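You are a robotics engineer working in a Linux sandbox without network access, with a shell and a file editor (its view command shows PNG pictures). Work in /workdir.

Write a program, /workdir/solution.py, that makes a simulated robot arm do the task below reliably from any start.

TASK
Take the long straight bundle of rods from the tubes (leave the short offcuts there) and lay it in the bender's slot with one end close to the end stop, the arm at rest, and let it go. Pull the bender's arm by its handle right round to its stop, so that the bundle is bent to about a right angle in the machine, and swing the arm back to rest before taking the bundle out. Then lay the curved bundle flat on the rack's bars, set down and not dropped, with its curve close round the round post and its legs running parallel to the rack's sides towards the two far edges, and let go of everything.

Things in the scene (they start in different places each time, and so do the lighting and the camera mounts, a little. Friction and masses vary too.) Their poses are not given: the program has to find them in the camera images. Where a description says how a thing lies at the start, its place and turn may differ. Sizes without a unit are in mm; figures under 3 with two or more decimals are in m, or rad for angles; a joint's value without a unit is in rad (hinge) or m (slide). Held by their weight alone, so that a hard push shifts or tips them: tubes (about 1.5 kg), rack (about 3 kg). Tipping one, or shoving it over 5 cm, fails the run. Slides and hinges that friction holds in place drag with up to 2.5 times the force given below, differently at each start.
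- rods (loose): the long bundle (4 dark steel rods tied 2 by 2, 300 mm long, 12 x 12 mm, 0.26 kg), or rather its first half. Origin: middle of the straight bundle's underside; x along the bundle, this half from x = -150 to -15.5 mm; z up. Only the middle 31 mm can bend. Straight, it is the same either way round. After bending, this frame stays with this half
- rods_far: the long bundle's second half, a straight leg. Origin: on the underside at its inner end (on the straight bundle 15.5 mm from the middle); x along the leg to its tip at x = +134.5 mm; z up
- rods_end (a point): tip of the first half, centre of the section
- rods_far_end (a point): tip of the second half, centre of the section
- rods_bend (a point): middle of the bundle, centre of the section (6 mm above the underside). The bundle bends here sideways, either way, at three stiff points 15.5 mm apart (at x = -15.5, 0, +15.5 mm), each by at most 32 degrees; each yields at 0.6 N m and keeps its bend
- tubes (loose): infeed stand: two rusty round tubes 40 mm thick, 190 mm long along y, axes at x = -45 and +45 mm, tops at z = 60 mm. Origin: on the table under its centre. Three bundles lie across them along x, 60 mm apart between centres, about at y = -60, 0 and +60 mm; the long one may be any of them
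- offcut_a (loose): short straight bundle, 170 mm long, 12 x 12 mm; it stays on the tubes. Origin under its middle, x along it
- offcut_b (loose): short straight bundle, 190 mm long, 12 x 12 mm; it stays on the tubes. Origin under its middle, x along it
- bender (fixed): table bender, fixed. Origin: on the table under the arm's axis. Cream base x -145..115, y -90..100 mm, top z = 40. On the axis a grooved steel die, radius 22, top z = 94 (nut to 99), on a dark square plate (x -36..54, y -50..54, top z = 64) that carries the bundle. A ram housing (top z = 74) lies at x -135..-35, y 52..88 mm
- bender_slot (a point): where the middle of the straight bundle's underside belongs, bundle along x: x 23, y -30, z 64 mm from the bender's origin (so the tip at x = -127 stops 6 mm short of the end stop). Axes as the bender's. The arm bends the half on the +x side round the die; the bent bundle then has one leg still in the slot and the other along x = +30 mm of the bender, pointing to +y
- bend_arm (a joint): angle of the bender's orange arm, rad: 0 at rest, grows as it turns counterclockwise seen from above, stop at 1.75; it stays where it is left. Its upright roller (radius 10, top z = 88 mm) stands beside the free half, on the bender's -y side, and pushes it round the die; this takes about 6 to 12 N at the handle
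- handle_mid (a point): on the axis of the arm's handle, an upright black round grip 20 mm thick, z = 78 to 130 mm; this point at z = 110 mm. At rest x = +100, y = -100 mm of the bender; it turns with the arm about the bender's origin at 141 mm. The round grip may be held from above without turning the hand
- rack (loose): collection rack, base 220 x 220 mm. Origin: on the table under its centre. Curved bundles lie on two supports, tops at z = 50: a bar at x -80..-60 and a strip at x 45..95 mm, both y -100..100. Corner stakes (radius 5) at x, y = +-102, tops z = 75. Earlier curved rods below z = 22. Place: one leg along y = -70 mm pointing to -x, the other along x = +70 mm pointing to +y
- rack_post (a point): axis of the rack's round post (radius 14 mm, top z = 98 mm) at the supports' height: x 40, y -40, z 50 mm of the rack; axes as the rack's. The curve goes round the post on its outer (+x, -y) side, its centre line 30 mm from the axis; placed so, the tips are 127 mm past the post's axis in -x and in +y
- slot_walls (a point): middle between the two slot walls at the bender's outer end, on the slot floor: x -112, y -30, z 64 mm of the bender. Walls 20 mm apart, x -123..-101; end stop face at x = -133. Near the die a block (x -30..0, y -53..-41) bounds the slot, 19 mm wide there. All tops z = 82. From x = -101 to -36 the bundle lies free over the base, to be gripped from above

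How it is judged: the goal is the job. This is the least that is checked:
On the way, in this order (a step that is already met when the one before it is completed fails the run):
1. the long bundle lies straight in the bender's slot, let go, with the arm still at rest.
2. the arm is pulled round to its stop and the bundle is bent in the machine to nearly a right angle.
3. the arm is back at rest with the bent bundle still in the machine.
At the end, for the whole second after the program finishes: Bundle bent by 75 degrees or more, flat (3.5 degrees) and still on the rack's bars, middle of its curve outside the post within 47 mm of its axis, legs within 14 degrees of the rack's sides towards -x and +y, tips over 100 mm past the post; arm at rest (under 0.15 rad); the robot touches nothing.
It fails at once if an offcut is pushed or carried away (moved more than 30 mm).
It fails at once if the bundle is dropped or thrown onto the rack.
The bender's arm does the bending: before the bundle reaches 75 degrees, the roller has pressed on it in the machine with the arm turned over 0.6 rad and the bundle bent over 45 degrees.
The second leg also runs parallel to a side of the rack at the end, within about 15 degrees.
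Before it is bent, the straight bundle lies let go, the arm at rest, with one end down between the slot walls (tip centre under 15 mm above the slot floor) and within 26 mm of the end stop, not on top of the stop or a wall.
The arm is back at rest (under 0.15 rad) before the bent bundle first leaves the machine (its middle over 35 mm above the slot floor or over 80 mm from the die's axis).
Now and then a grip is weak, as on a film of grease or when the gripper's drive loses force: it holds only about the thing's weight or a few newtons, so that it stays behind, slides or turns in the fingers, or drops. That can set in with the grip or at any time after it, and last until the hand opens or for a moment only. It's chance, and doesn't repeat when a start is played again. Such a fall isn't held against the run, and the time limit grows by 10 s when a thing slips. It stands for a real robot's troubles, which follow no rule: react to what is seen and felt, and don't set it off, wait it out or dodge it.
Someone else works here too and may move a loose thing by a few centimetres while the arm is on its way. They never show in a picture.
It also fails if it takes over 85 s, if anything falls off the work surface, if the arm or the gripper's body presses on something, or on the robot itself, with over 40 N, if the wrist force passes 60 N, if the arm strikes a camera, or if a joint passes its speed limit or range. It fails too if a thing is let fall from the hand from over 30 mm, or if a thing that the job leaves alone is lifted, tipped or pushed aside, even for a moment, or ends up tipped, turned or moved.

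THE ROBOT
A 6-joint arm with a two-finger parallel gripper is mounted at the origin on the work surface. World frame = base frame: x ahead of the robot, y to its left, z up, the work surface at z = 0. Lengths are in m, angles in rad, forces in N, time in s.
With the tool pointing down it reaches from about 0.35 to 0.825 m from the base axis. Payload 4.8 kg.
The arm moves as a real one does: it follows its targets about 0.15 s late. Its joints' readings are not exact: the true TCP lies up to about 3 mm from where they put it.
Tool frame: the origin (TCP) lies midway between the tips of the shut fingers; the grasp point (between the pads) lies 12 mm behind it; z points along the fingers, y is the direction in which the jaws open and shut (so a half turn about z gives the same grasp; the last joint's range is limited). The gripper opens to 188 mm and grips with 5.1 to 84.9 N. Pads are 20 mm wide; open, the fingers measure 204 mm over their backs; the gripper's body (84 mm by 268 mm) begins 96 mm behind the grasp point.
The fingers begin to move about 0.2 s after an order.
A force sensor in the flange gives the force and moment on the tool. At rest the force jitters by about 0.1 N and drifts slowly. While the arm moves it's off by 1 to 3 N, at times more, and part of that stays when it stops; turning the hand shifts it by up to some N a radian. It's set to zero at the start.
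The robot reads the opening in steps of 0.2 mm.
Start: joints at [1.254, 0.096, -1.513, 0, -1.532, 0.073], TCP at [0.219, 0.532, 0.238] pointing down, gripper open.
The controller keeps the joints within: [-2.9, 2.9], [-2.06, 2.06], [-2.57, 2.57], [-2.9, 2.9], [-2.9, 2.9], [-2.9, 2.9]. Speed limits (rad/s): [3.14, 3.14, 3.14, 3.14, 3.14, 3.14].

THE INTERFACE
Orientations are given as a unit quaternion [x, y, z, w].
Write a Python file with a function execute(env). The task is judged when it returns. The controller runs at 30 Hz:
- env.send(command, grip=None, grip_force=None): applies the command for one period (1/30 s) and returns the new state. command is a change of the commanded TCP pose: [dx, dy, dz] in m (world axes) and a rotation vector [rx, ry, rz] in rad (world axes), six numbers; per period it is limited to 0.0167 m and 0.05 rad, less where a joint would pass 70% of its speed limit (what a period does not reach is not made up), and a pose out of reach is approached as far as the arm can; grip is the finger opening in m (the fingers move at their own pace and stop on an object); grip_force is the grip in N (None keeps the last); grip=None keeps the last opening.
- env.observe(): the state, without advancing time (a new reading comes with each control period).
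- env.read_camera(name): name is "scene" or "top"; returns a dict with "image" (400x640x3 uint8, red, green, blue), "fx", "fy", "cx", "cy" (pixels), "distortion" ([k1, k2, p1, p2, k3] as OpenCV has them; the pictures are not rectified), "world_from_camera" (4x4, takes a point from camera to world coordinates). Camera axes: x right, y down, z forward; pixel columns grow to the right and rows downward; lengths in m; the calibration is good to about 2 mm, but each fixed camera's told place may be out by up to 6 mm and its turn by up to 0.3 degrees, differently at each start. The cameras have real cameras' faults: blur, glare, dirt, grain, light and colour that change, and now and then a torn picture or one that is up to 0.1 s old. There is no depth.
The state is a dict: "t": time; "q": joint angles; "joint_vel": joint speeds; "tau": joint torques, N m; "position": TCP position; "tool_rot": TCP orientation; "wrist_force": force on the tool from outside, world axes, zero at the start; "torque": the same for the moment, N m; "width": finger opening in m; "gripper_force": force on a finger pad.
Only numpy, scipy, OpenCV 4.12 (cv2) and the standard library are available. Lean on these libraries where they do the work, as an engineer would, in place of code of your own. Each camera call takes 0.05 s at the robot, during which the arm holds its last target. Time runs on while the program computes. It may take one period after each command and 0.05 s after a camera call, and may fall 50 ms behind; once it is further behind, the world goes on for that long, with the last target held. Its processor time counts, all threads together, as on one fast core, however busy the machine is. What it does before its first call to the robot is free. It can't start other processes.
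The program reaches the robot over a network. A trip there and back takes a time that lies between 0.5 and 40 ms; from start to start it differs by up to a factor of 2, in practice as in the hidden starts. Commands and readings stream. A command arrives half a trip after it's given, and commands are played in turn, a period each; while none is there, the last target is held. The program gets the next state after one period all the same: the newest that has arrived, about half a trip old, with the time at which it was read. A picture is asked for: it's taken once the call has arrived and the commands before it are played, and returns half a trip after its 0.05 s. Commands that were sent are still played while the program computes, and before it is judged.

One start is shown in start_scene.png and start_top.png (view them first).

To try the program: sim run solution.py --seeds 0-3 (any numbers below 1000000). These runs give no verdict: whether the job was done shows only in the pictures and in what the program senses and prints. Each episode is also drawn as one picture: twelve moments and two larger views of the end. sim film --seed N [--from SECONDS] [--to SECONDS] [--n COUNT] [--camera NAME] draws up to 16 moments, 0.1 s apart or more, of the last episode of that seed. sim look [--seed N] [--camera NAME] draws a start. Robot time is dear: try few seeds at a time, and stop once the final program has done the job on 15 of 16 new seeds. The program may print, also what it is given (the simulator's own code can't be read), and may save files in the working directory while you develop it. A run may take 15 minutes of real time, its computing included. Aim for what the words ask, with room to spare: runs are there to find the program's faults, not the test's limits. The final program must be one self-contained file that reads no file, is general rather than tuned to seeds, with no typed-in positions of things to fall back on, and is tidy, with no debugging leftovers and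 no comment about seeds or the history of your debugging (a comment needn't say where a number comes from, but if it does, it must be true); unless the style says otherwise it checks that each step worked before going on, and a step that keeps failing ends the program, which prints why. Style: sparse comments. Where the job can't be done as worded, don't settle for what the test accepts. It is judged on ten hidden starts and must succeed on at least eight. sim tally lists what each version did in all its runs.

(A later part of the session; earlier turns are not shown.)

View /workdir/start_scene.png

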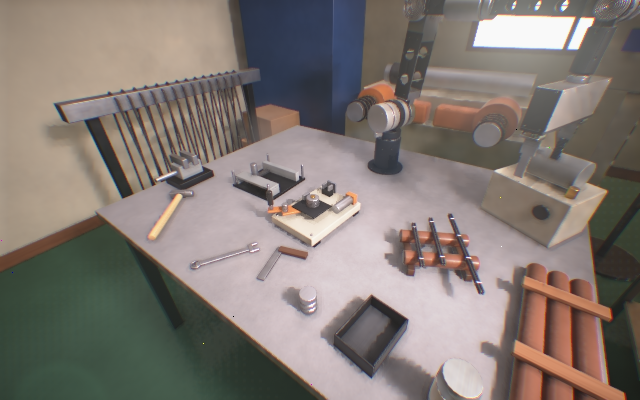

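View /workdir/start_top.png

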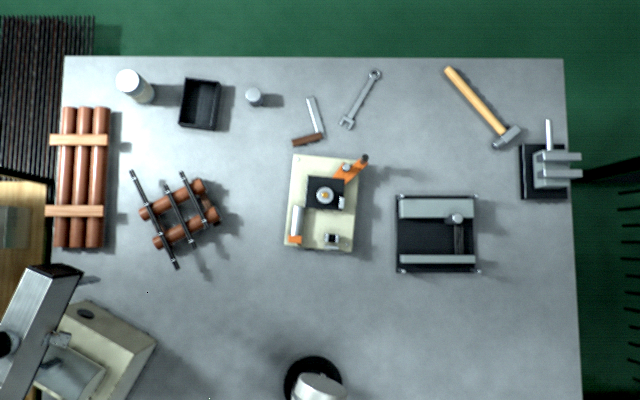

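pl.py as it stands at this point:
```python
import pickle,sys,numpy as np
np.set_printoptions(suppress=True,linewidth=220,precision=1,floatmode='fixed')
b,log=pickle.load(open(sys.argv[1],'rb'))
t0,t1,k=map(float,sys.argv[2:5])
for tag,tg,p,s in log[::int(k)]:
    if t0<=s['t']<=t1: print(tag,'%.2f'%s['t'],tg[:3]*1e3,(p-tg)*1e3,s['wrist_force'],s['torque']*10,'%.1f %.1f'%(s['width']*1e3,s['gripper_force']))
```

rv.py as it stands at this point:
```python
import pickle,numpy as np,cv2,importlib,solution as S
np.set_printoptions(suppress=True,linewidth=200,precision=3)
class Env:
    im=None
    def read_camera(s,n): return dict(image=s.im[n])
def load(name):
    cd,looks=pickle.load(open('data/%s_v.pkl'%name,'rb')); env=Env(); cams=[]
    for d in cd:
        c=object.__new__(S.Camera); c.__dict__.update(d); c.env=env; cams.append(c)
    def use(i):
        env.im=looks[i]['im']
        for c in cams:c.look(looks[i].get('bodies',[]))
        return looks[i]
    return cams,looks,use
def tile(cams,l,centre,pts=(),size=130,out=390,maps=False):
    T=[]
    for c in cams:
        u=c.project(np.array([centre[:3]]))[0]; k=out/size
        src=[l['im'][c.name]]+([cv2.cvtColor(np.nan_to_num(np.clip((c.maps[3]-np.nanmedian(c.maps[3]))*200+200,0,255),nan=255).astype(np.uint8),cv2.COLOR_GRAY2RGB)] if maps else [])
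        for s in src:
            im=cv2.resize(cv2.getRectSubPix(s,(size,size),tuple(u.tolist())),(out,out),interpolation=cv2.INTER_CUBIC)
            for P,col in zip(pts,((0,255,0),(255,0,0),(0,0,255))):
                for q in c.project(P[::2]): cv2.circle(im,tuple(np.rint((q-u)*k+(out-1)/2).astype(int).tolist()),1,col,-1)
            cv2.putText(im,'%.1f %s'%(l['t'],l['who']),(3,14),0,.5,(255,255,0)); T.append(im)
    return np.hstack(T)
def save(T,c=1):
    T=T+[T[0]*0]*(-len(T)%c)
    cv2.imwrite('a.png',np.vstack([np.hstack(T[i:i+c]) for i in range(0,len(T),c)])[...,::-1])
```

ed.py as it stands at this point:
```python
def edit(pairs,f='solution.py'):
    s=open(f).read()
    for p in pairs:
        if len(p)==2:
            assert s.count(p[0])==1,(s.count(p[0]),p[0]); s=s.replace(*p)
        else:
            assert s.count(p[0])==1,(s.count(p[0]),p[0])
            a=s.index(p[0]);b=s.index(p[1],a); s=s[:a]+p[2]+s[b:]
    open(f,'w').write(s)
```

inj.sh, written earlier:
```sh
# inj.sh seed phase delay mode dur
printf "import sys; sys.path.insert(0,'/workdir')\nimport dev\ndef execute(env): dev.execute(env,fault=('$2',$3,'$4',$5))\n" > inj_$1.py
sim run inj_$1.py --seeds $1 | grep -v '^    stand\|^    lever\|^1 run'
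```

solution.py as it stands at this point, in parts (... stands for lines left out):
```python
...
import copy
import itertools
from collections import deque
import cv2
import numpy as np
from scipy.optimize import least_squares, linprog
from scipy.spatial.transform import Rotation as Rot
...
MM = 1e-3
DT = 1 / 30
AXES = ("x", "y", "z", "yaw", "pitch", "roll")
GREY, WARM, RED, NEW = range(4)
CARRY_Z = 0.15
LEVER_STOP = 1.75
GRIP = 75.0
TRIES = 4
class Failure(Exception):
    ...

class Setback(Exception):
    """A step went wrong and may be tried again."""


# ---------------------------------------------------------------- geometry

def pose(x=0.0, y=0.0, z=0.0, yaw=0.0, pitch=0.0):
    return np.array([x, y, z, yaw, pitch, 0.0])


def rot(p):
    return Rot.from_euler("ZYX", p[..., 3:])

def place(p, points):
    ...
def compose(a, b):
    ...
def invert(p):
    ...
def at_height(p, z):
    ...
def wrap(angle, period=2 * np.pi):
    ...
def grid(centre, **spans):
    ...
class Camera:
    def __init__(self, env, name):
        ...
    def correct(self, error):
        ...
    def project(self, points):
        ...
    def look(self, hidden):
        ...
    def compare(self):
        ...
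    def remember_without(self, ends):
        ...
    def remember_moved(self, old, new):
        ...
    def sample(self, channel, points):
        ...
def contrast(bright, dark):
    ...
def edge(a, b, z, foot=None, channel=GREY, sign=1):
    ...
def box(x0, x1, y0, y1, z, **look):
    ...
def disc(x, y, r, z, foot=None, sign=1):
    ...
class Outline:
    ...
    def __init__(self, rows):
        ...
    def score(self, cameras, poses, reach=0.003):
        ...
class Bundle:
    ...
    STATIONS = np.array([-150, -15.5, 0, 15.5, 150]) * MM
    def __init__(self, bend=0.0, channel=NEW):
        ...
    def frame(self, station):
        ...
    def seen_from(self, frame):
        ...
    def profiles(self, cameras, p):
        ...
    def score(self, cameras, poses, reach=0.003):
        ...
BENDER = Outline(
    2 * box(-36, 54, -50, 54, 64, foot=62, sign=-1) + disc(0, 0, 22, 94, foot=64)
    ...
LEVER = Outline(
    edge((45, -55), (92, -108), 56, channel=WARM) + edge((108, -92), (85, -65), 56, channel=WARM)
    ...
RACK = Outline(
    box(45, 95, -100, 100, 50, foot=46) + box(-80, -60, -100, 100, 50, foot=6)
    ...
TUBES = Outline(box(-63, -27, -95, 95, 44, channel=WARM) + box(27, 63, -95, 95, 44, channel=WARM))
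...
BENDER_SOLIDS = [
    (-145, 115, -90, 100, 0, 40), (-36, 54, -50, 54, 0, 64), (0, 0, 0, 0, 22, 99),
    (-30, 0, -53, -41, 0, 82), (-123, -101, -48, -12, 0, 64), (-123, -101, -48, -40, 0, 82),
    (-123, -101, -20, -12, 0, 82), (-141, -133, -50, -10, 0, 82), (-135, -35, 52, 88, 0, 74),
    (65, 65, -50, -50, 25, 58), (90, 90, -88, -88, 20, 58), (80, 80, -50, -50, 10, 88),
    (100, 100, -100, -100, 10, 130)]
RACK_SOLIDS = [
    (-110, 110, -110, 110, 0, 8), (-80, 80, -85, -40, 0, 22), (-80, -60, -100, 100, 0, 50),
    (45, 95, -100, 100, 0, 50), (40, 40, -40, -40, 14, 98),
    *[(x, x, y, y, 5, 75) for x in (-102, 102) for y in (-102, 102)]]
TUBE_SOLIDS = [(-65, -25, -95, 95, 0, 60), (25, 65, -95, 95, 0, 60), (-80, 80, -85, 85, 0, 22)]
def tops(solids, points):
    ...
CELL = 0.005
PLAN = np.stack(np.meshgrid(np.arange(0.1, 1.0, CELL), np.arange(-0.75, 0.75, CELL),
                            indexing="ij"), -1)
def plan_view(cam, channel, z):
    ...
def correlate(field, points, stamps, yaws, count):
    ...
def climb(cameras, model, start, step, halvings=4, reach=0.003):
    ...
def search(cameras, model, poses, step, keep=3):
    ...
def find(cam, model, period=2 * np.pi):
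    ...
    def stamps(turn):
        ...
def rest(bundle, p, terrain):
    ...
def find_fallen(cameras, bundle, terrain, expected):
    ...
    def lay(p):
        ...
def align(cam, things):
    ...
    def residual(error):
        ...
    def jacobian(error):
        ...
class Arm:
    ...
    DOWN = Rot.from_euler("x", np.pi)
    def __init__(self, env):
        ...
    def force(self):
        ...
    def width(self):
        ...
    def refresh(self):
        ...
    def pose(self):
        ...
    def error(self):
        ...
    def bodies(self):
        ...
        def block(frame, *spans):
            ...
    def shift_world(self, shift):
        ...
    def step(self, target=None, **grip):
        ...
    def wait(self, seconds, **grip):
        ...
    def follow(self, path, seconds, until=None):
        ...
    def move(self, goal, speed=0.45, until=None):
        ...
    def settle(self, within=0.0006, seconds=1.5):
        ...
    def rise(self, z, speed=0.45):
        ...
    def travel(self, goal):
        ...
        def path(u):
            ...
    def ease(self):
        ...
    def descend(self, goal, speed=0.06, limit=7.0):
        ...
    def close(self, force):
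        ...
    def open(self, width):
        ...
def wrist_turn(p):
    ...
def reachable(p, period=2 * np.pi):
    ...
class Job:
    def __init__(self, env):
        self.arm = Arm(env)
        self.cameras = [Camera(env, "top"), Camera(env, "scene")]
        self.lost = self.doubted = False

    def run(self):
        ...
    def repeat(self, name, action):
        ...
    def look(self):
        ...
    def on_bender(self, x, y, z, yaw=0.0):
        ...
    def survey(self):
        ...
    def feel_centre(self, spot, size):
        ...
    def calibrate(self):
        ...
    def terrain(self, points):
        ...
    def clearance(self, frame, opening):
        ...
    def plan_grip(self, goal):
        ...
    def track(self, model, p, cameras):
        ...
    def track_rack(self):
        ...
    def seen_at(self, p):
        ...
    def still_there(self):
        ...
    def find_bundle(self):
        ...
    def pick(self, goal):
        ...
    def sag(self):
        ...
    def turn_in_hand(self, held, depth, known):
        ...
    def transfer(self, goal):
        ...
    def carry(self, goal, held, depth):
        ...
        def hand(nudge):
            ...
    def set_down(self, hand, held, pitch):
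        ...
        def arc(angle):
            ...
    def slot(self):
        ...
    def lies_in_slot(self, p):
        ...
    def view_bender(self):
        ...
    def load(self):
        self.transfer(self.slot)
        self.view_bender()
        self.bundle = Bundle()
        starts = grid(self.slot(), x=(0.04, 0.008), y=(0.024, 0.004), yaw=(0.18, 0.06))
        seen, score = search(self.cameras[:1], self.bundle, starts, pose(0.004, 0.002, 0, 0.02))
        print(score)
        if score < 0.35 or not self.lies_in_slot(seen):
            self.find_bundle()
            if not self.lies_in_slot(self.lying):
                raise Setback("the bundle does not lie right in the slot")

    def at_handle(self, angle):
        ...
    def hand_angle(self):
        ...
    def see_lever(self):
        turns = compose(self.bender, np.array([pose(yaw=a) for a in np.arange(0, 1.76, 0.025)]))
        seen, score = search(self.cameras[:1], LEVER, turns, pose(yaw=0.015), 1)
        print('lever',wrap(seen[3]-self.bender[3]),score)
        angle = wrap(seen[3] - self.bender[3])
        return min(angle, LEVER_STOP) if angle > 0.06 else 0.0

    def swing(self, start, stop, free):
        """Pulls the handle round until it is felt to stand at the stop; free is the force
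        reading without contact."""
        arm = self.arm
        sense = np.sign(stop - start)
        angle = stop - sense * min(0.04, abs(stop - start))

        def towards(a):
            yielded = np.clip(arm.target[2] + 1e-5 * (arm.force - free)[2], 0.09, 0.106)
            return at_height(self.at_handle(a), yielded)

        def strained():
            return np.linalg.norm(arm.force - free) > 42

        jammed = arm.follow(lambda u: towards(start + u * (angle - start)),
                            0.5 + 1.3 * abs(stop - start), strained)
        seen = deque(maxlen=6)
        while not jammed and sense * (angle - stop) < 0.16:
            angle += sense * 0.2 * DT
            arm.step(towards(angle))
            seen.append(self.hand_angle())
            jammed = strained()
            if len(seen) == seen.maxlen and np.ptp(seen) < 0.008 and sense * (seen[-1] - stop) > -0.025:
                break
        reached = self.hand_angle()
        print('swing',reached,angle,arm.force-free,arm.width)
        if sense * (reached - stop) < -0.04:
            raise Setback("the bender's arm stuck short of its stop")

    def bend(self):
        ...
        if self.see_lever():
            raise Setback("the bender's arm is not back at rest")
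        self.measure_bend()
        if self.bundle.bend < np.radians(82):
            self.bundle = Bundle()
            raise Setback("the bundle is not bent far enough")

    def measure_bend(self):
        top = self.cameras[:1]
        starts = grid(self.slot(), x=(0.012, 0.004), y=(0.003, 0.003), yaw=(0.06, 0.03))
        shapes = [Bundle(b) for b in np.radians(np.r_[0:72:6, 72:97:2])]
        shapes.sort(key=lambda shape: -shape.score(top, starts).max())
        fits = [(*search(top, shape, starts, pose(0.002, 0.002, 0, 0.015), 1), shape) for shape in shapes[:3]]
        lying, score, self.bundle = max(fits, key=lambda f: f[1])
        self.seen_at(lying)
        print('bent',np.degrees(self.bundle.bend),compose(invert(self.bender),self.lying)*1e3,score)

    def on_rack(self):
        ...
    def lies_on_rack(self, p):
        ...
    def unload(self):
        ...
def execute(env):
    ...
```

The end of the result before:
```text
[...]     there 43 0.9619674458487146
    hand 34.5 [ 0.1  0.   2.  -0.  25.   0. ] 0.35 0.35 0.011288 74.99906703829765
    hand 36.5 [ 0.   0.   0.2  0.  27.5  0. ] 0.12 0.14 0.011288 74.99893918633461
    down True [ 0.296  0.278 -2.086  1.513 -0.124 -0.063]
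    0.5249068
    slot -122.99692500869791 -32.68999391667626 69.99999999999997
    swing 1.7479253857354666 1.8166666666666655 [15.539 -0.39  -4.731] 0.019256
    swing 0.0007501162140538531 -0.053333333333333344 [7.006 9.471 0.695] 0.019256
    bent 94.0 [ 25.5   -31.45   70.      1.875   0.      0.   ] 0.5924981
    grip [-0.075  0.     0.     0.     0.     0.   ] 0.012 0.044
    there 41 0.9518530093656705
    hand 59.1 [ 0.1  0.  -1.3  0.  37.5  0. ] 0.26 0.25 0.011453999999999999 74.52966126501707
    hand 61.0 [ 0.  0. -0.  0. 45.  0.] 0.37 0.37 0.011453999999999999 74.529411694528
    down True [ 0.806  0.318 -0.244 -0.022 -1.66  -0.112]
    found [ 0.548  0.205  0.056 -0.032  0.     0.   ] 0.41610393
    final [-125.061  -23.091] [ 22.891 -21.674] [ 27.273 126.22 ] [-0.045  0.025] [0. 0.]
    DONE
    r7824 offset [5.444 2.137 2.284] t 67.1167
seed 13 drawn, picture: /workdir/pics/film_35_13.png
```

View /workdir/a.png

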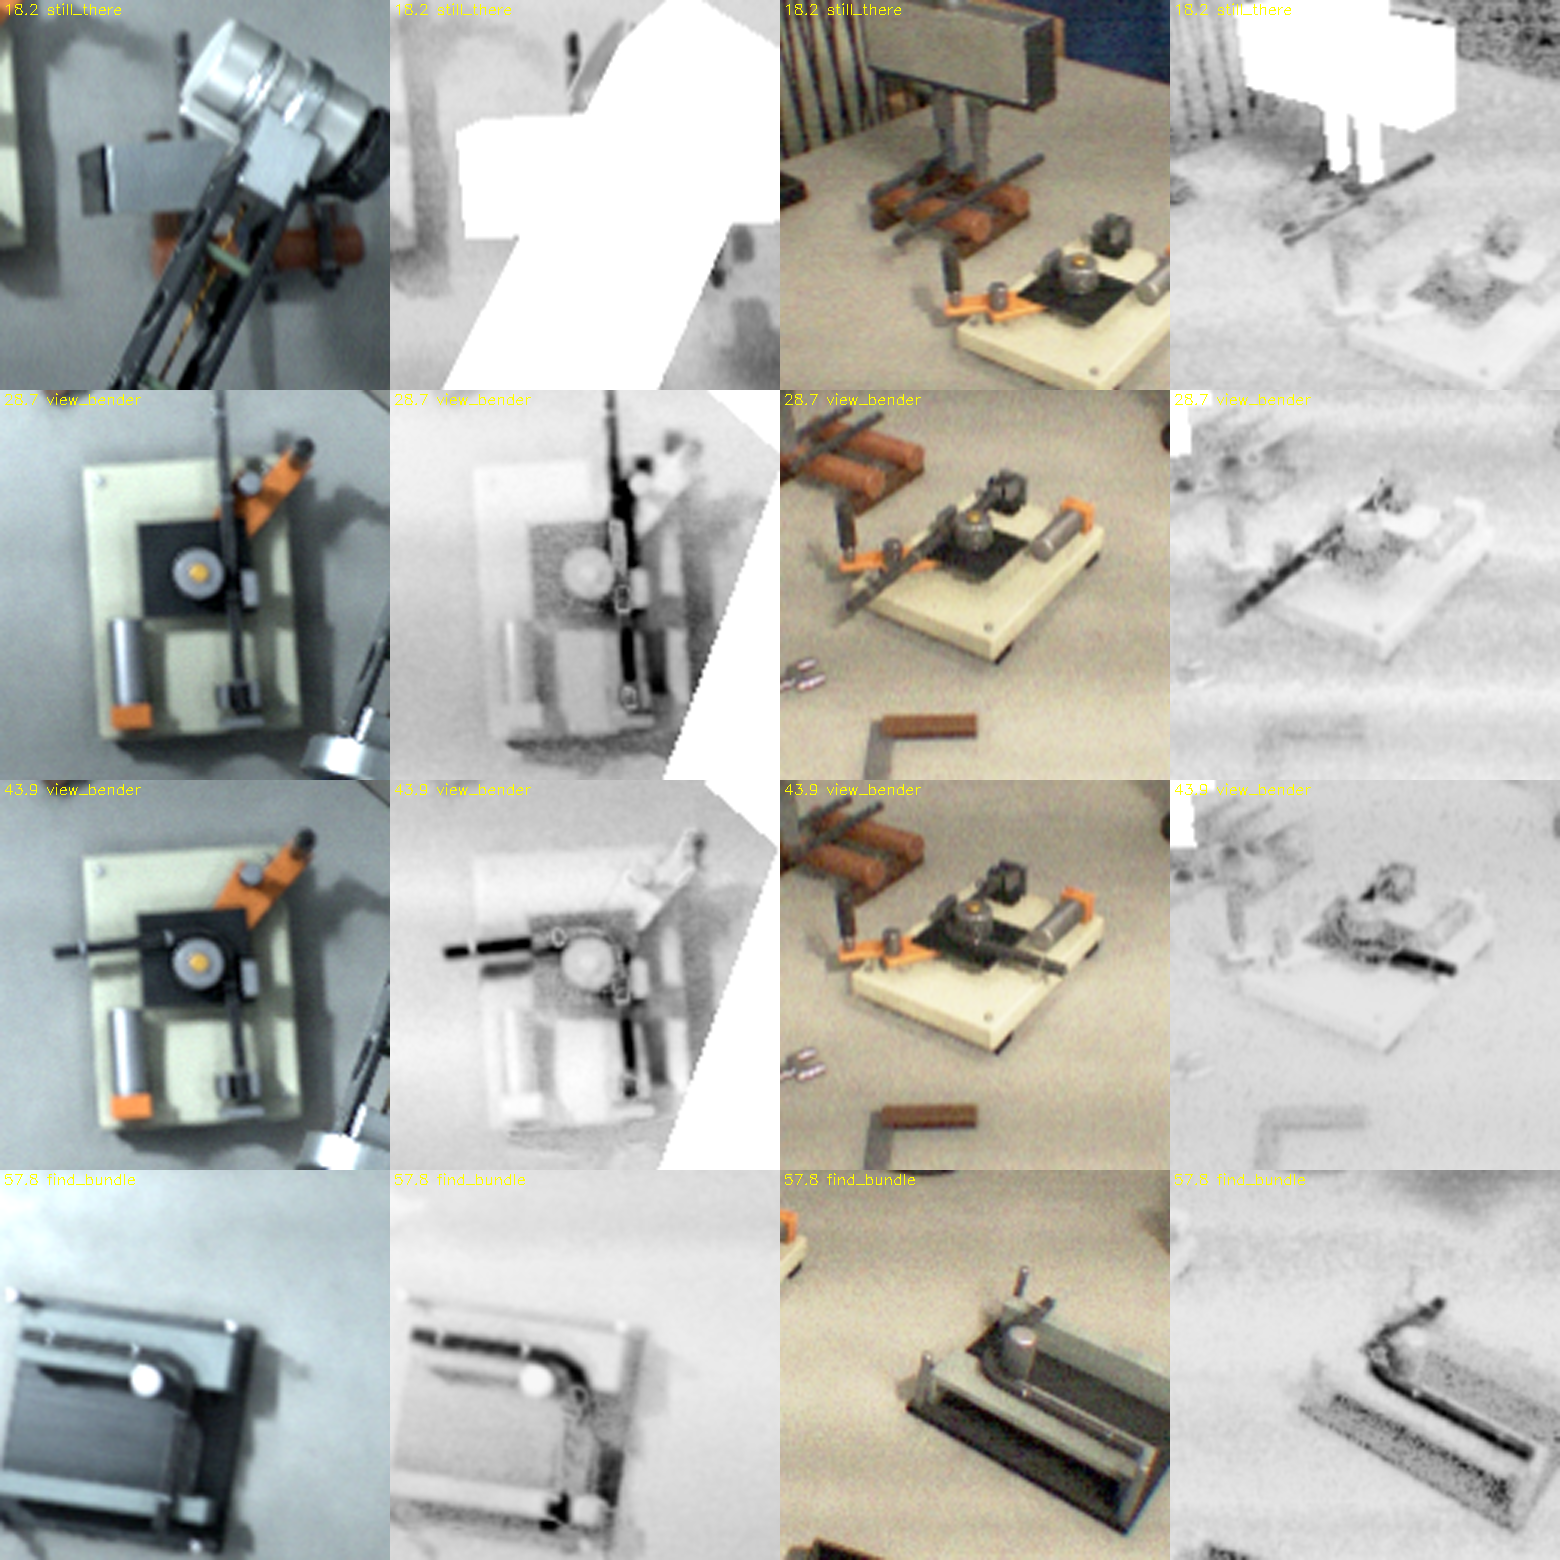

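```bash
cd /workdir; python3 pl.py data/r955.pkl 43.5 45 2; python3 pl.py data/r955.pkl 52.2 54 2; cat > t6.py <<'E'
from rv import *
import glob
for f in sorted(glob.glob('data/r*_v.pkl')):
    n=f[5:-6];cams,looks,use=load(n)
    for i,l in enumerate(looks):
        if l['who']=='view_bender':
            use(i);j=object.__new__(S.Job);j.__dict__.update(l['state']);B=S.Bundle();o=[]
            for cs in(cams[:1],cams):
                p,s=S.search(cs,B,S.grid(j.slot(), x=(0.04, 0.008), y=(0.024, 0.004), yaw=(0.18, 0.06)),S.pose(0.004, 0.002, 0, 0.02))
                o+=[(S.place(S.compose(S.invert(j.bender),p),B.nodes[0])*1e3).round()[:2],round(float(s),2)]
            print(n,*o);break
E
python3 t6.py
```

```text
pick/close 43.53 [564.2  90.5  58.0] [ 0.2 -0.5 -0.2 -6.3  0.2 -0.9] [ -4.2  -0.2 -15.7] [-0.9 -2.7 -0.4] 11.5 75.0
pick/move 43.60 [564.2  90.4  58.5] [ 0.2 -0.4 -0.7 -6.4  0.3 -0.7] [ -4.3   0.3 -15.6] [-0.3 -2.6 -0.5] 11.5 75.0
pick/move 43.67 [564.2  90.4  62.2] [ 0.3 -0.5 -4.4 -5.1  0.1 -0.7] [ -4.3   0.6 -15.8] [-0.1 -2.6 -0.3] 11.5 75.0
pick/move 43.73 [564.2  90.4  64.7] [ 0.3 -0.6 -6.9 -6.3  0.1 -0.7] [ -4.2   0.3 -16.4] [-0.4 -2.5 -0.5] 12.0 5.1
pick/move 43.80 [564.2  90.4  61.6] [ 0.3 -0.6 -3.9 -6.2  0.1 -0.7] [ -4.3   0.0 -16.1] [-0.0 -2.7 -0.6] 12.0 5.1
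pick/descend 43.87 [564.2  90.4  61.0] [ 0.3 -0.6 -3.3 -6.3  0.1 -0.6] [ -4.1   0.0 -16.2] [ 0.0 -2.5 -0.6] 12.0 5.1
pick/descend 43.93 [564.2  90.4  59.8] [ 0.3 -0.6 -2.1 -6.0  0.1 -0.7] [ -4.1   0.2 -16.2] [-0.2 -2.4 -0.7] 12.0 5.1
pick/descend 44.00 [564.2  90.4  58.6] [ 0.3 -0.6 -0.8 -5.1  0.0 -0.6] [ -4.1   0.4 -16.6] [-0.2 -2.6 -0.9] 12.0 5.1
pick/descend 44.07 [564.2  90.4  58.0] [ 0.3 -0.6 -0.2 -4.2 -0.0 -0.6] [ -4.3   0.3 -16.5] [-0.4 -1.9 -1.2] 12.0 5.1
pick/descend 44.13 [564.2  90.4  58.0] [ 0.3 -0.6 -0.3 -3.4  0.0 -0.6] [ -4.3   0.4 -15.8] [-0.3 -1.9 -1.3] 12.0 5.1
pick/descend 44.20 [564.2  90.4  58.0] [ 0.3 -0.6 -0.3 -2.7 -0.1 -0.6] [ -4.4   0.7 -14.3] [ 0.0 -1.9 -1.5] 12.0 5.1
find_bundle/open 44.27 [564.2  90.4  58.0] [ 0.3 -0.6 -0.3 -2.2 -0.2 -0.7] [ -4.6   0.4 -13.8] [-0.1 -1.9 -1.7] 11.5 75.0
find_bundle/open 44.33 [564.2  90.4  58.0] [ 0.3 -0.6 -0.3 -1.9 -0.2 -0.6] [ -4.8   0.5 -13.4] [ 0.0 -1.9 -1.7] 11.5 75.0
find_bundle/open 44.40 [564.2  90.4  58.0] [ 0.4 -0.6 -0.3 -1.6 -0.3 -0.6] [ -4.7   0.7 -13.1] [ 0.1 -1.8 -1.9] 11.5 75.0
find_bundle/open 44.47 [564.2  90.4  58.0] [ 0.4 -0.6 -0.8  3.5 -0.7 -0.6] [ -3.7   0.4 -16.4] [-0.9 -2.4 -0.5] 16.9 0.0
find_bundle/open 44.53 [564.2  90.4  58.0] [ 0.1 -0.6 -1.0  3.5 -0.3 -0.7] [ -4.0  -0.1 -16.0] [-0.9 -2.2 -0.6] 20.1 0.0
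rise/move 44.60 [564.2  90.4  61.1] [ 0.0 -0.7 -4.2  3.4 -0.1 -0.7] [ -4.0  -0.2 -16.2] [-1.1 -2.2 -0.8] 20.8 0.0
rise/move 44.67 [564.2  90.4  70.0] [  0.1  -0.7 -13.0   3.5  -0.3  -0.7] [ -3.9  -0.3 -16.1] [-1.1 -2.4 -0.7] 20.9 0.0
rise/move 44.73 [564.2  90.4  83.5] [ -0.1  -0.7 -26.2   3.1  -0.2  -0.7] [ -3.2  -0.4 -18.0] [-1.2 -2.6 -0.8] 20.9 0.0
rise/move 44.80 [564.2  90.4  99.8] [ -2.5  -1.2 -37.1   2.2   5.7  -2.4] [ -4.3  -0.1 -19.1] [-1.5 -2.0 -0.5] 20.9 0.0
rise/move 44.87 [564.2  90.4 116.6] [ -3.9  -1.6 -42.4   1.3   9.8  -3.6] [ -4.0  -1.1 -18.0] [-1.2 -2.1 -0.8] 21.1 0.0
rise/move 44.93 [564.2  90.4 131.7] [ -3.5  -1.5 -42.9   0.6   9.3  -3.5] [ -4.3  -0.9 -18.0] [-1.3 -2.4 -0.5] 21.1 0.0
rise/move 45.00 [564.2  90.4 143.1] [ -2.3  -1.2 -38.5   0.1   6.7  -2.8] [ -3.7  -0.4 -17.2] [-1.1 -2.2 -0.5] 21.1 0.0
close/wait 52.22 [561.2  90.8  58.0] [ 0.1  0.1  0.1 -0.1 -0.4  0.3] [ -3.7  -0.4 -16.0] [-1.2 -2.5 -0.6] 42.3 0.0
close/wait 52.28 [561.2  90.8  58.0] [ 0.1  0.1  0.0 -0.0 -0.4  0.3] [ -4.0  -0.2 -15.7] [-1.2 -2.4 -0.5] 30.9 0.0
pick/close 52.35 [561.2  90.9  58.0] [ 0.1 -0.0  0.0 -0.0 -0.4  0.3] [ -4.0  -0.1 -15.9] [-1.2 -2.5 -0.5] 15.8 0.0
pick/close 52.42 [561.2  91.0  58.0] [-0.0 -0.1  0.0 -8.3 -0.0 -0.0] [ -4.4  -0.8 -15.4] [-2.6 -2.7 -0.7] 11.5 74.9
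pick/close 52.48 [561.2  91.0  58.0] [-0.0 -0.1  0.0 -8.4 -0.0  0.1] [ -4.3  -0.2 -15.9] [-1.3 -2.5 -0.7] 11.5 74.9
pick/close 52.55 [561.2  91.1  58.0] [ 0.0 -0.2  0.0 -8.9 -0.0 -0.0] [ -4.2  -0.6 -15.7] [-2.4 -2.7 -0.9] 11.6 42.0
pick/move 52.62 [561.2  91.1  59.1] [ 0.0 -0.3 -1.1 -9.0 -0.1  0.0] [ -4.0  -1.1 -16.0] [-2.4 -2.9 -1.0] 11.8 20.7
pick/move 52.68 [561.2  91.1  61.0] [ 0.0 -0.3 -3.0 -9.0 -0.1  0.0] [ -3.8  -1.0 -16.0] [-2.3 -2.6 -1.0] 11.8 19.9
pick/descend 52.75 [561.2  91.1  60.4] [ 0.0 -0.2 -2.4 -8.7 -0.0  0.1] [ -3.9  -0.9 -16.0] [-2.0 -2.6 -1.1] 11.8 19.9
pick/descend 52.82 [561.2  91.1  59.2] [ 0.0 -0.3 -1.2 -7.4 -0.1  0.0] [ -3.8  -1.3 -15.9] [-2.5 -2.8 -1.4] 11.8 19.9
pick/descend 52.88 [561.2  91.1  58.0] [ 0.0 -0.3  0.0 -5.8 -0.1 -0.1] [ -3.7  -1.1 -16.0] [-3.5 -2.6 -1.6] 11.8 19.9
pick/descend 52.95 [561.2  91.1  58.0] [ 0.0 -0.3  0.0 -4.2 -0.1 -0.1] [ -3.4  -1.2 -15.9] [-3.8 -2.7 -1.6] 11.8 19.9
pick/descend 53.02 [561.2  91.1  58.0] [ 0.0 -0.4  0.0 -2.9 -0.1 -0.2] [ -3.7  -1.5 -16.2] [-4.4 -2.9 -1.6] 11.8 19.9
find_bundle/open 53.08 [561.2  91.1  58.0] [-0.0 -0.4  0.0 -1.9  0.0 -0.3] [ -3.9  -1.3 -15.8] [-4.6 -2.9 -1.7] 11.8 19.9
find_bundle/open 53.15 [561.2  91.1  58.0] [ 0.0 -0.5  0.0 -1.1 -0.0 -0.3] [ -3.9  -1.5 -16.0] [-5.0 -3.2 -1.7] 11.8 19.9
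find_bundle/open 53.22 [561.2  91.1  58.0] [-0.0 -0.5  0.0 -0.6  0.0 -0.3] [ -3.9  -1.6 -16.0] [-5.2 -3.1 -1.7] 11.8 19.9
find_bundle/open 53.28 [561.2  91.1  58.0] [-0.0 -0.2  0.0  2.3  0.1  0.2] [ -4.4   0.3 -16.4] [-0.8 -2.5 -0.4] 13.6 0.0
find_bundle/open 53.35 [561.2  91.1  58.0] [-0.1  0.4  0.0  3.9  0.0  0.2] [ -4.5  -0.3 -16.4] [-1.2 -2.6 -0.5] 19.1 0.0
rise/move 53.42 [561.2  91.1  58.8] [-0.2  0.6 -0.8  4.4  0.1  0.1] [ -4.4  -0.5 -16.3] [-1.4 -2.7 -0.4] 20.6 0.0
rise/move 53.48 [561.2  91.1  64.9] [-0.1  0.8 -6.8  4.6 -0.0  0.1] [ -4.4  -0.4 -16.4] [-1.1 -2.4 -0.4] 20.9 0.0
rise/move 53.55 [561.2  91.1  76.3] [ -0.4   0.7 -18.3   4.6   0.6  -0.0] [ -3.1  -0.2 -16.6] [-0.8 -3.9 -0.4] 20.9 0.0
rise/move 53.62 [561.2  91.1  91.4] [ -3.6  -0.0 -32.1   3.9   8.9  -2.3] [ -4.4  -0.7 -19.4] [-1.2 -2.2 -0.7] 20.9 0.0
rise/move 53.68 [561.2  91.1 108.2] [ -6.2  -0.6 -40.5   3.2  16.2  -4.5] [ -4.3   0.5 -19.2] [-1.5 -2.1 -0.3] 20.9 0.0
rise/move 53.75 [561.2  91.1 124.5] [ -6.5  -0.7 -43.4   2.5  17.6  -5.0] [ -4.2  -0.8 -17.3] [-1.1 -2.3 -0.7] 21.1 0.0
rise/move 53.82 [561.2  91.1 138.0] [ -4.9  -0.4 -41.4   1.9  14.0  -4.0] [ -4.2  -0.0 -17.1] [-1.5 -2.3 -0.4] 21.1 0.0
rise/move 53.88 [561.2  91.1 146.9] [ -3.1   0.1 -34.9   1.4   9.3  -2.6] [ -4.1  -0.9 -16.7] [-1.2 -2.4 -0.6] 21.1 0.0
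rise/move 53.95 [561.2  91.1 150.0] [ -1.3   0.5 -24.6   1.1   4.2  -1.2] [ -4.8  -0.2 -15.6] [-1.3 -2.4 -0.7] 21.1 0.0
r3124 [-122.  -32.] 0.61 [-122.  -32.] 0.5
r333 [-122.  -32.] 0.77 [-118.  -32.] 0.5
r343 [-129.  -31.] 0.6 [-126.  -31.] 0.43
r3490 [-120.  -31.] 0.53 [-120.  -33.] 0.53
r3902 [-120.  -30.] 0.42 [-118.  -30.] 0.41
r4592 [-130.  -30.] 0.71 [-130.  -32.] 0.47
r4691 [-116.  -58.] 0.51 [-118.  -33.] 0.52
r4966 [-131.  -29.] 0.73 [-119.  -30.] 0.46
r498 [-122.  -29.] 0.45 [-120.  -29.] 0.38
r5489 [-129.  -30.] 0.89 [-125.  -32.] 0.58
r656 [-115.  -33.] 0.74 [-115.  -33.] 0.43
r7824 [-123.  -33.] 0.52 [-118.  -34.] 0.44
r7995 [-118.  -29.] 0.7 [-119.  -28.] 0.45
r955 [-121.  -30.] 0.51 [-119.  -32.] 0.48
```

```bash
cd /workdir; python3 - <<'E'
from ed import edit
edit([
("        seen, score = search(self.cameras[:1], self.bundle, starts, pose(0.004, 0.002, 0, 0.02))","        seen, score = search(self.cameras, self.bundle, starts, pose(0.004, 0.002, 0, 0.02))"),
("score < 0.35 or","score < 0.28 or"),
("def pose(x=0.0, y=0.0, z=0.0, yaw=0.0, pitch=0.0):\n    return np.array([x, y, z, yaw, pitch, 0.0])","def pose(x=0.0, y=0.0, z=0.0, yaw=0.0, pitch=0.0, roll=0.0):\n    return np.array([x, y, z, yaw, pitch, roll])"),
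("    def swing(","    def measure_bend(",'''    def swing(self, stop, free):
        """Pulls the handle round until it is felt to stand; returns whether that is at the
        stop. free is the force reading without contact."""
        arm = self.arm
        start = self.hand_angle()
        sense = np.sign(stop - start)
        angle = stop - sense * min(0.04, abs(stop - start))

        def towards(a):
            yielded = np.clip(arm.target[2] + 1e-5 * (arm.force - free)[2], 0.09, 0.106)
            return at_height(self.at_handle(a), yielded)

        def strained():
            return np.linalg.norm((arm.force - free)[:2]) > 27

        jammed = arm.follow(lambda u: towards(start + u * (angle - start)),
                            0.5 + 1.3 * abs(stop - start), strained)
        seen = deque(maxlen=6)
        while not jammed and sense * (angle - stop) < 0.16:
            angle += sense * 0.2 * DT
            arm.step(towards(angle))
            seen.append(self.hand_angle())
            stalled = len(seen) == seen.maxlen and np.ptp(seen) < 0.008
            jammed = strained() or stalled and sense * (seen[-1] - stop) > -0.025
        print('swing',self.hand_angle(),angle,arm.force-free,arm.width)
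        return sense * (self.hand_angle() - stop) > -0.04

    def work_lever(self, start):
        """Grips the handle, pulls it to its stop unless that is done, and takes it back."""
        arm = self.arm
        hand = self.at_handle(start)
        arm.step(grip=0.05)
        arm.travel(at_height(hand, CARRY_Z))
        arm.settle(0.003)
        try:
            if arm.descend(hand, 0.09):
                raise Setback("a finger met the handle")
            free = arm.force
            if not 0.016 < arm.close(60.0) < 0.024:
                raise Setback("the jaws missed the handle")
            arm.held_widths = (0.012, 0.032)
            self.pulled = self.pulled or self.swing(LEVER_STOP, free)
            self.swing(0.0, free)
        finally:
            arm.held_widths = None
            arm.move(at_height(self.at_handle(self.hand_angle()), arm.target[2]))
            arm.open(0.05)

    def roll_over(self):
        """Turns the straight bundle a quarter turn about its length, by its overhanging end."""
        arm = self.arm
        end = reachable(compose(self.slot(), pose(0.135, 0, 0.001)), np.pi)

        def hand(roll, back=0.0):
            up = rot(end + pose(roll=roll)).apply([0, 0, 1.0])
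            return end + pose(*(back - 0.012) * up, roll=roll)

        arm.travel(at_height(end, CARRY_Z))
        arm.move(hand(-0.6, 0.06))
        arm.settle(0.002)
        if arm.descend(hand(-0.6)):
            arm.move(hand(-0.6, 0.06))
            raise Setback("a finger met something beside the bundle")
        arm.close(20.0)
        print('roll',arm.width)
        arm.follow(lambda u: hand(1.2 * u - 0.6), 1.8)
        arm.wait(0.2)
        print('roll',arm.width,arm.force)
        arm.open(0.04)
        arm.move(hand(0.6, 0.07))

    def bend(self):
        try:
            self.work_lever(self.see_lever())
            if not self.pulled:
                # The bundle bends only sideways, and after a fall it may lie on its side.
                self.roll_over()
                raise Setback("the bender's arm stuck short of its stop")
        finally:
            self.view_bender()
        if self.see_lever():
            raise Setback("the bender's arm is not back at rest")
        self.measure_bend()
        if self.bundle.bend < np.radians(82):
            self.pulled = False
            raise Setback("the bundle is not bent far enough")

'''),
("self.lost = self.doubted = False","self.lost = self.doubted = self.pulled = False"),
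])
E
python3 - <<'E'
import pickle,numpy as np
b,log=pickle.load(open('/workdir/data/r955.pkl','rb'))
F=np.array([s['wrist_force'] for *_,s in log]);d=np.linalg.norm(F[10:]-F[:-10],axis=1)
for i in np.argsort(-d)[:8]: print(log[i+10][0],log[i+10][3]['t'],F[i],F[i+10])
E
sh inj.sh 8 straight 2.4 open 0.6
```

```text
calibrate/move 9.9333 [ -2.99240053  -5.13673869 -42.69619105] [ -4.16072468  -0.7472585  -17.63796269]
calibrate/move 9.8667 [ -2.47346214  -5.88205853 -40.13814958] [ -5.0845197   -0.35293527 -17.18384401]
calibrate/move 9.9 [ -2.46495402  -5.25014697 -41.12460393] [ -4.09853357  -0.62044681 -18.07939299]
calibrate/move 9.8333 [ -2.40439266  -6.03547055 -38.75485598] [ -4.9980603   -0.9876467  -16.24240054]
calibrate/open 9.4333 [ -5.30027199 -12.04359537 -16.11578845] [ -2.59177016  -5.48013244 -36.07052433]
calibrate/move 9.8 [ -2.98157624  -5.94229811 -36.55467727] [ -3.98853754  -0.69630815 -16.44893412]
bend/open 37.9417 [ 12.79716789   6.02282061 -20.90982176] [ -5.35650073  -2.14404437 -15.52754188]
bend/open 37.975 [ 11.92224916   5.5635918  -22.8265239 ] [ -5.52732581  -2.90055842 -16.0658214 ]
seed 8: ran (79.73 s, 2.21 s of it while the program computed)
  peaks (forces smoothed over 0.04 s; joint_speed as a share of its limit): {'wrist_N': 39.46, 'joint_speed': 0.43}
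  printed:
    grip [0.01 0.   0.   0.   0.   0.  ] 0.004000000000000005 0.044
    there 40 0.9804500963087793
    hand 20.8 [ 0.1  0.   0.5 -0.   5.   0. ] 0.27 0.29 0.011122 75.0504474279844
    INJECT ('straight', 2.4, 'open', 0.6) 21.6417 [ 0.583 -0.075  0.151  0.143 -0.    -0.001]
    22.0 s, laying the bundle in the slot: the grip was lost
    found [ 0.651  0.091  0.043  0.574  0.259 -0.   ] 0.7238229
    grip [0.01 0.   0.   0.   0.   0.  ] 0.004000000000000005 0.044
    there 67 0.9763168637894374
    hand 32.0 [ -0.1   0.   -2.5   0.  -85.    0. ] 0.33 0.34 0.011288 74.6909821426334
    hand 33.4 [ 0.1 -0.   1.3  0.   5.   0. ] 0.49 0.48 0.011288 74.69095046296843
    down True [ 0.169  0.188 -2.069  0.871  0.791 -0.449]
    0.59765416
    slot -123.49953750023101 -30.327500380208242 70.0
    swing 0.3413490807067465 1.71 [-10.912 -26.793   5.634] 0.019422
    swing 0.3573321569272178 0.04 [-11.503 -30.245   5.947] 0.019422
    roll 0.000498
    roll 0.000498 [ -8.642   7.114 -17.273]
    53.4 s, bending the bundle: the bender's arm stuck short of its stop
    swing 0.3120118509630625 1.71 [-16.977 -23.376  11.461] 0.019256
    swing 0.32490564756124707 0.04 [-18.045 -25.196  11.436] 0.019422
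    roll 0.000498
    roll 0.000498 [ -7.495   5.793 -18.868]
    68.6 s, bending the bundle: the bender's arm stuck short of its stop
    73.3 s, bending the bundle: a finger met the handle
    78.0 s, bending the bundle: a finger met the handle
    FAIL bending the bundle failed 4 times
    r5489 offset [ 1.709 -2.142  2.285] t 78.025
seed 8 drawn, picture: /workdir/pics/film_39_8.png
```

```bash
cd /workdir; python3 pl.py data/r955.pkl 8.6 10.3 2
```

```text
feel_centre/settle 8.63 [616.6 115.4  88.0] [-0.5 -0.7 -1.0  7.6  2.5 -1.9] [ -4.0  -0.0 -16.1] [-1.1 -2.5 -0.6] 76.0 0.0
feel_centre/settle 8.70 [616.6 115.4  88.0] [-0.5 -0.7 -1.0 -2.1  2.5 -1.9] [ -4.7  -0.4 -16.4] [-1.1 -2.6 -0.7] 76.0 0.0
close/wait 8.77 [616.6 115.4  88.0] [-0.6 -0.5 -1.1 -6.8  2.7 -1.4] [ -4.3  -0.7 -16.0] [-1.0 -2.5 -0.5] 76.0 0.0
close/wait 8.83 [616.6 115.4  88.0] [-0.6 -0.4 -1.1 -9.0  2.7 -1.2] [ -4.4  -0.5 -15.9] [-1.2 -2.6 -0.6] 76.0 0.0
close/wait 8.90 [616.6 115.4  88.0] [-0.6 -0.4 -1.1 -9.8  2.7 -1.2] [ -4.2  -0.2 -16.0] [-1.1 -2.5 -0.7] 76.0 0.0
close/wait 8.97 [616.6 115.4  88.0] [ -0.6  -0.4  -1.1 -10.3   2.7  -1.2] [ -4.2  -0.7 -16.0] [-1.2 -2.5 -0.5] 69.4 0.0
feel_centre/close 9.03 [616.6 115.4  88.0] [ -0.6  -0.5  -1.1 -10.4   2.8  -1.2] [ -4.1  -0.6 -16.3] [-1.2 -2.5 -0.6] 55.4 0.0
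feel_centre/close 9.10 [616.6 115.4  88.0] [-1.3 -3.2 -0.9 -9.4  4.5 -7.5] [ -5.3 -12.0 -16.1] [ 7.2 -6.5 -0.7] 43.3 22.5
feel_centre/close 9.17 [616.5 114.2  88.0] [-1.1 -2.1 -0.8 -7.1  3.7 -9.2] [ -3.0  -4.4 -18.8] [-10.4  -4.5  -0.5] 43.3 15.1
feel_centre/close 9.23 [616.4 113.6  88.0] [-1.1 -1.4 -0.8 -7.5  3.6 -7.4] [ -2.7  -4.6 -23.2] [-10.0  -5.0  -0.7] 43.3 15.0
feel_centre/wait 9.30 [616.4 113.4  88.0] [-1.0 -1.2 -0.7 -7.8  3.3 -6.2] [ -2.7  -5.4 -28.0] [-11.0  -4.5  -0.8] 43.3 15.0
feel_centre/wait 9.37 [616.4 113.4  88.0] [-1.0 -1.2 -0.6 -8.0  3.0 -5.2] [ -2.9  -5.2 -32.7] [-13.2  -5.0  -0.5] 43.3 15.0
calibrate/open 9.43 [616.7 116.6  88.0] [-1.0 -1.2 -0.6 -7.9  2.9 -3.6] [ -2.6  -5.5 -36.1] [-14.6  -5.5  -0.4] 43.3 15.0
calibrate/open 9.50 [616.7 116.6  88.0] [-1.0 -1.2 -0.5 -7.8  2.9 -1.9] [ -2.4  -6.0 -38.8] [-15.0  -6.1  -0.5] 43.3 15.0
calibrate/open 9.57 [616.7 116.6  88.0] [-1.0 -1.2 -0.4 -7.8  2.8 -1.0] [ -2.5  -5.3 -41.1] [-13.5  -5.7  -0.5] 43.3 15.0
calibrate/open 9.63 [616.7 116.6  88.0] [-1.1 -1.0  0.7 -7.9  3.3 -0.3] [ -4.9  -1.5 -23.4] [-1.9 -2.2 -0.7] 45.0 0.0
calibrate/open 9.70 [616.7 116.6  88.0] [ 1.5  0.6  7.0 -6.7 -6.0  2.9] [ -4.2  -0.9 -13.8] [-1.5 -2.5 -0.5] 56.4 0.0
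calibrate/move 9.77 [616.7 116.6  88.8] [  3.5   2.2   6.3  -5.4 -12.3   5.8] [ -4.4  -0.5 -17.4] [-0.5 -2.7 -0.7] 69.9 0.0
calibrate/move 9.83 [616.7 116.3  94.8] [  3.9   3.1   0.8  -4.5 -13.7   6.2] [ -5.0  -1.0 -16.2] [-1.1 -2.4 -0.6] 74.5 0.0
calibrate/move 9.90 [616.7 115.9 103.8] [  3.6   3.5  -7.1  -4.5 -12.0   5.6] [ -4.1  -0.6 -18.1] [-1.3 -2.3 -0.8] 75.7 0.0
calibrate/move 9.97 [616.6 115.5 111.8] [  3.2   3.8 -10.4  -3.9  -8.8   4.4] [ -4.0  -0.7 -17.0] [-1.1 -2.4 -0.6] 75.9 0.0
calibrate/move 10.03 [616.6 115.4 115.0] [ 3.1  3.8 -6.2 -2.5 -6.1  3.2] [ -3.9  -0.5 -16.0] [-1.5 -2.5 -0.5] 76.0 0.0
calibrate/move 10.10 [613.6 114.9 114.6] [ 6.4  4.4  1.1 -1.3 -5.3  2.9] [ -4.1  -0.5 -14.6] [-1.1 -2.5 -0.6] 76.0 0.0
calibrate/move 10.17 [605.0 113.5 113.4] [15.4  5.9  6.1 -0.6 -6.7  3.4] [ -4.2  -0.5 -15.4] [-1.5 -2.7 -0.3] 76.0 0.0
calibrate/move 10.23 [591.8 111.3 111.6] [27.3  7.7 10.6 -0.5 -9.2  4.4] [ -2.4  -0.2 -15.2] [-0.7 -4.1 -0.7] 76.0 0.0
calibrate/move 10.30 [575.2 108.6 109.3] [36.4  8.4 13.7 -0.5 -7.4  3.6] [ -3.2  -0.2 -15.3] [-0.7 -4.0 -0.5] 76.0 0.0
```

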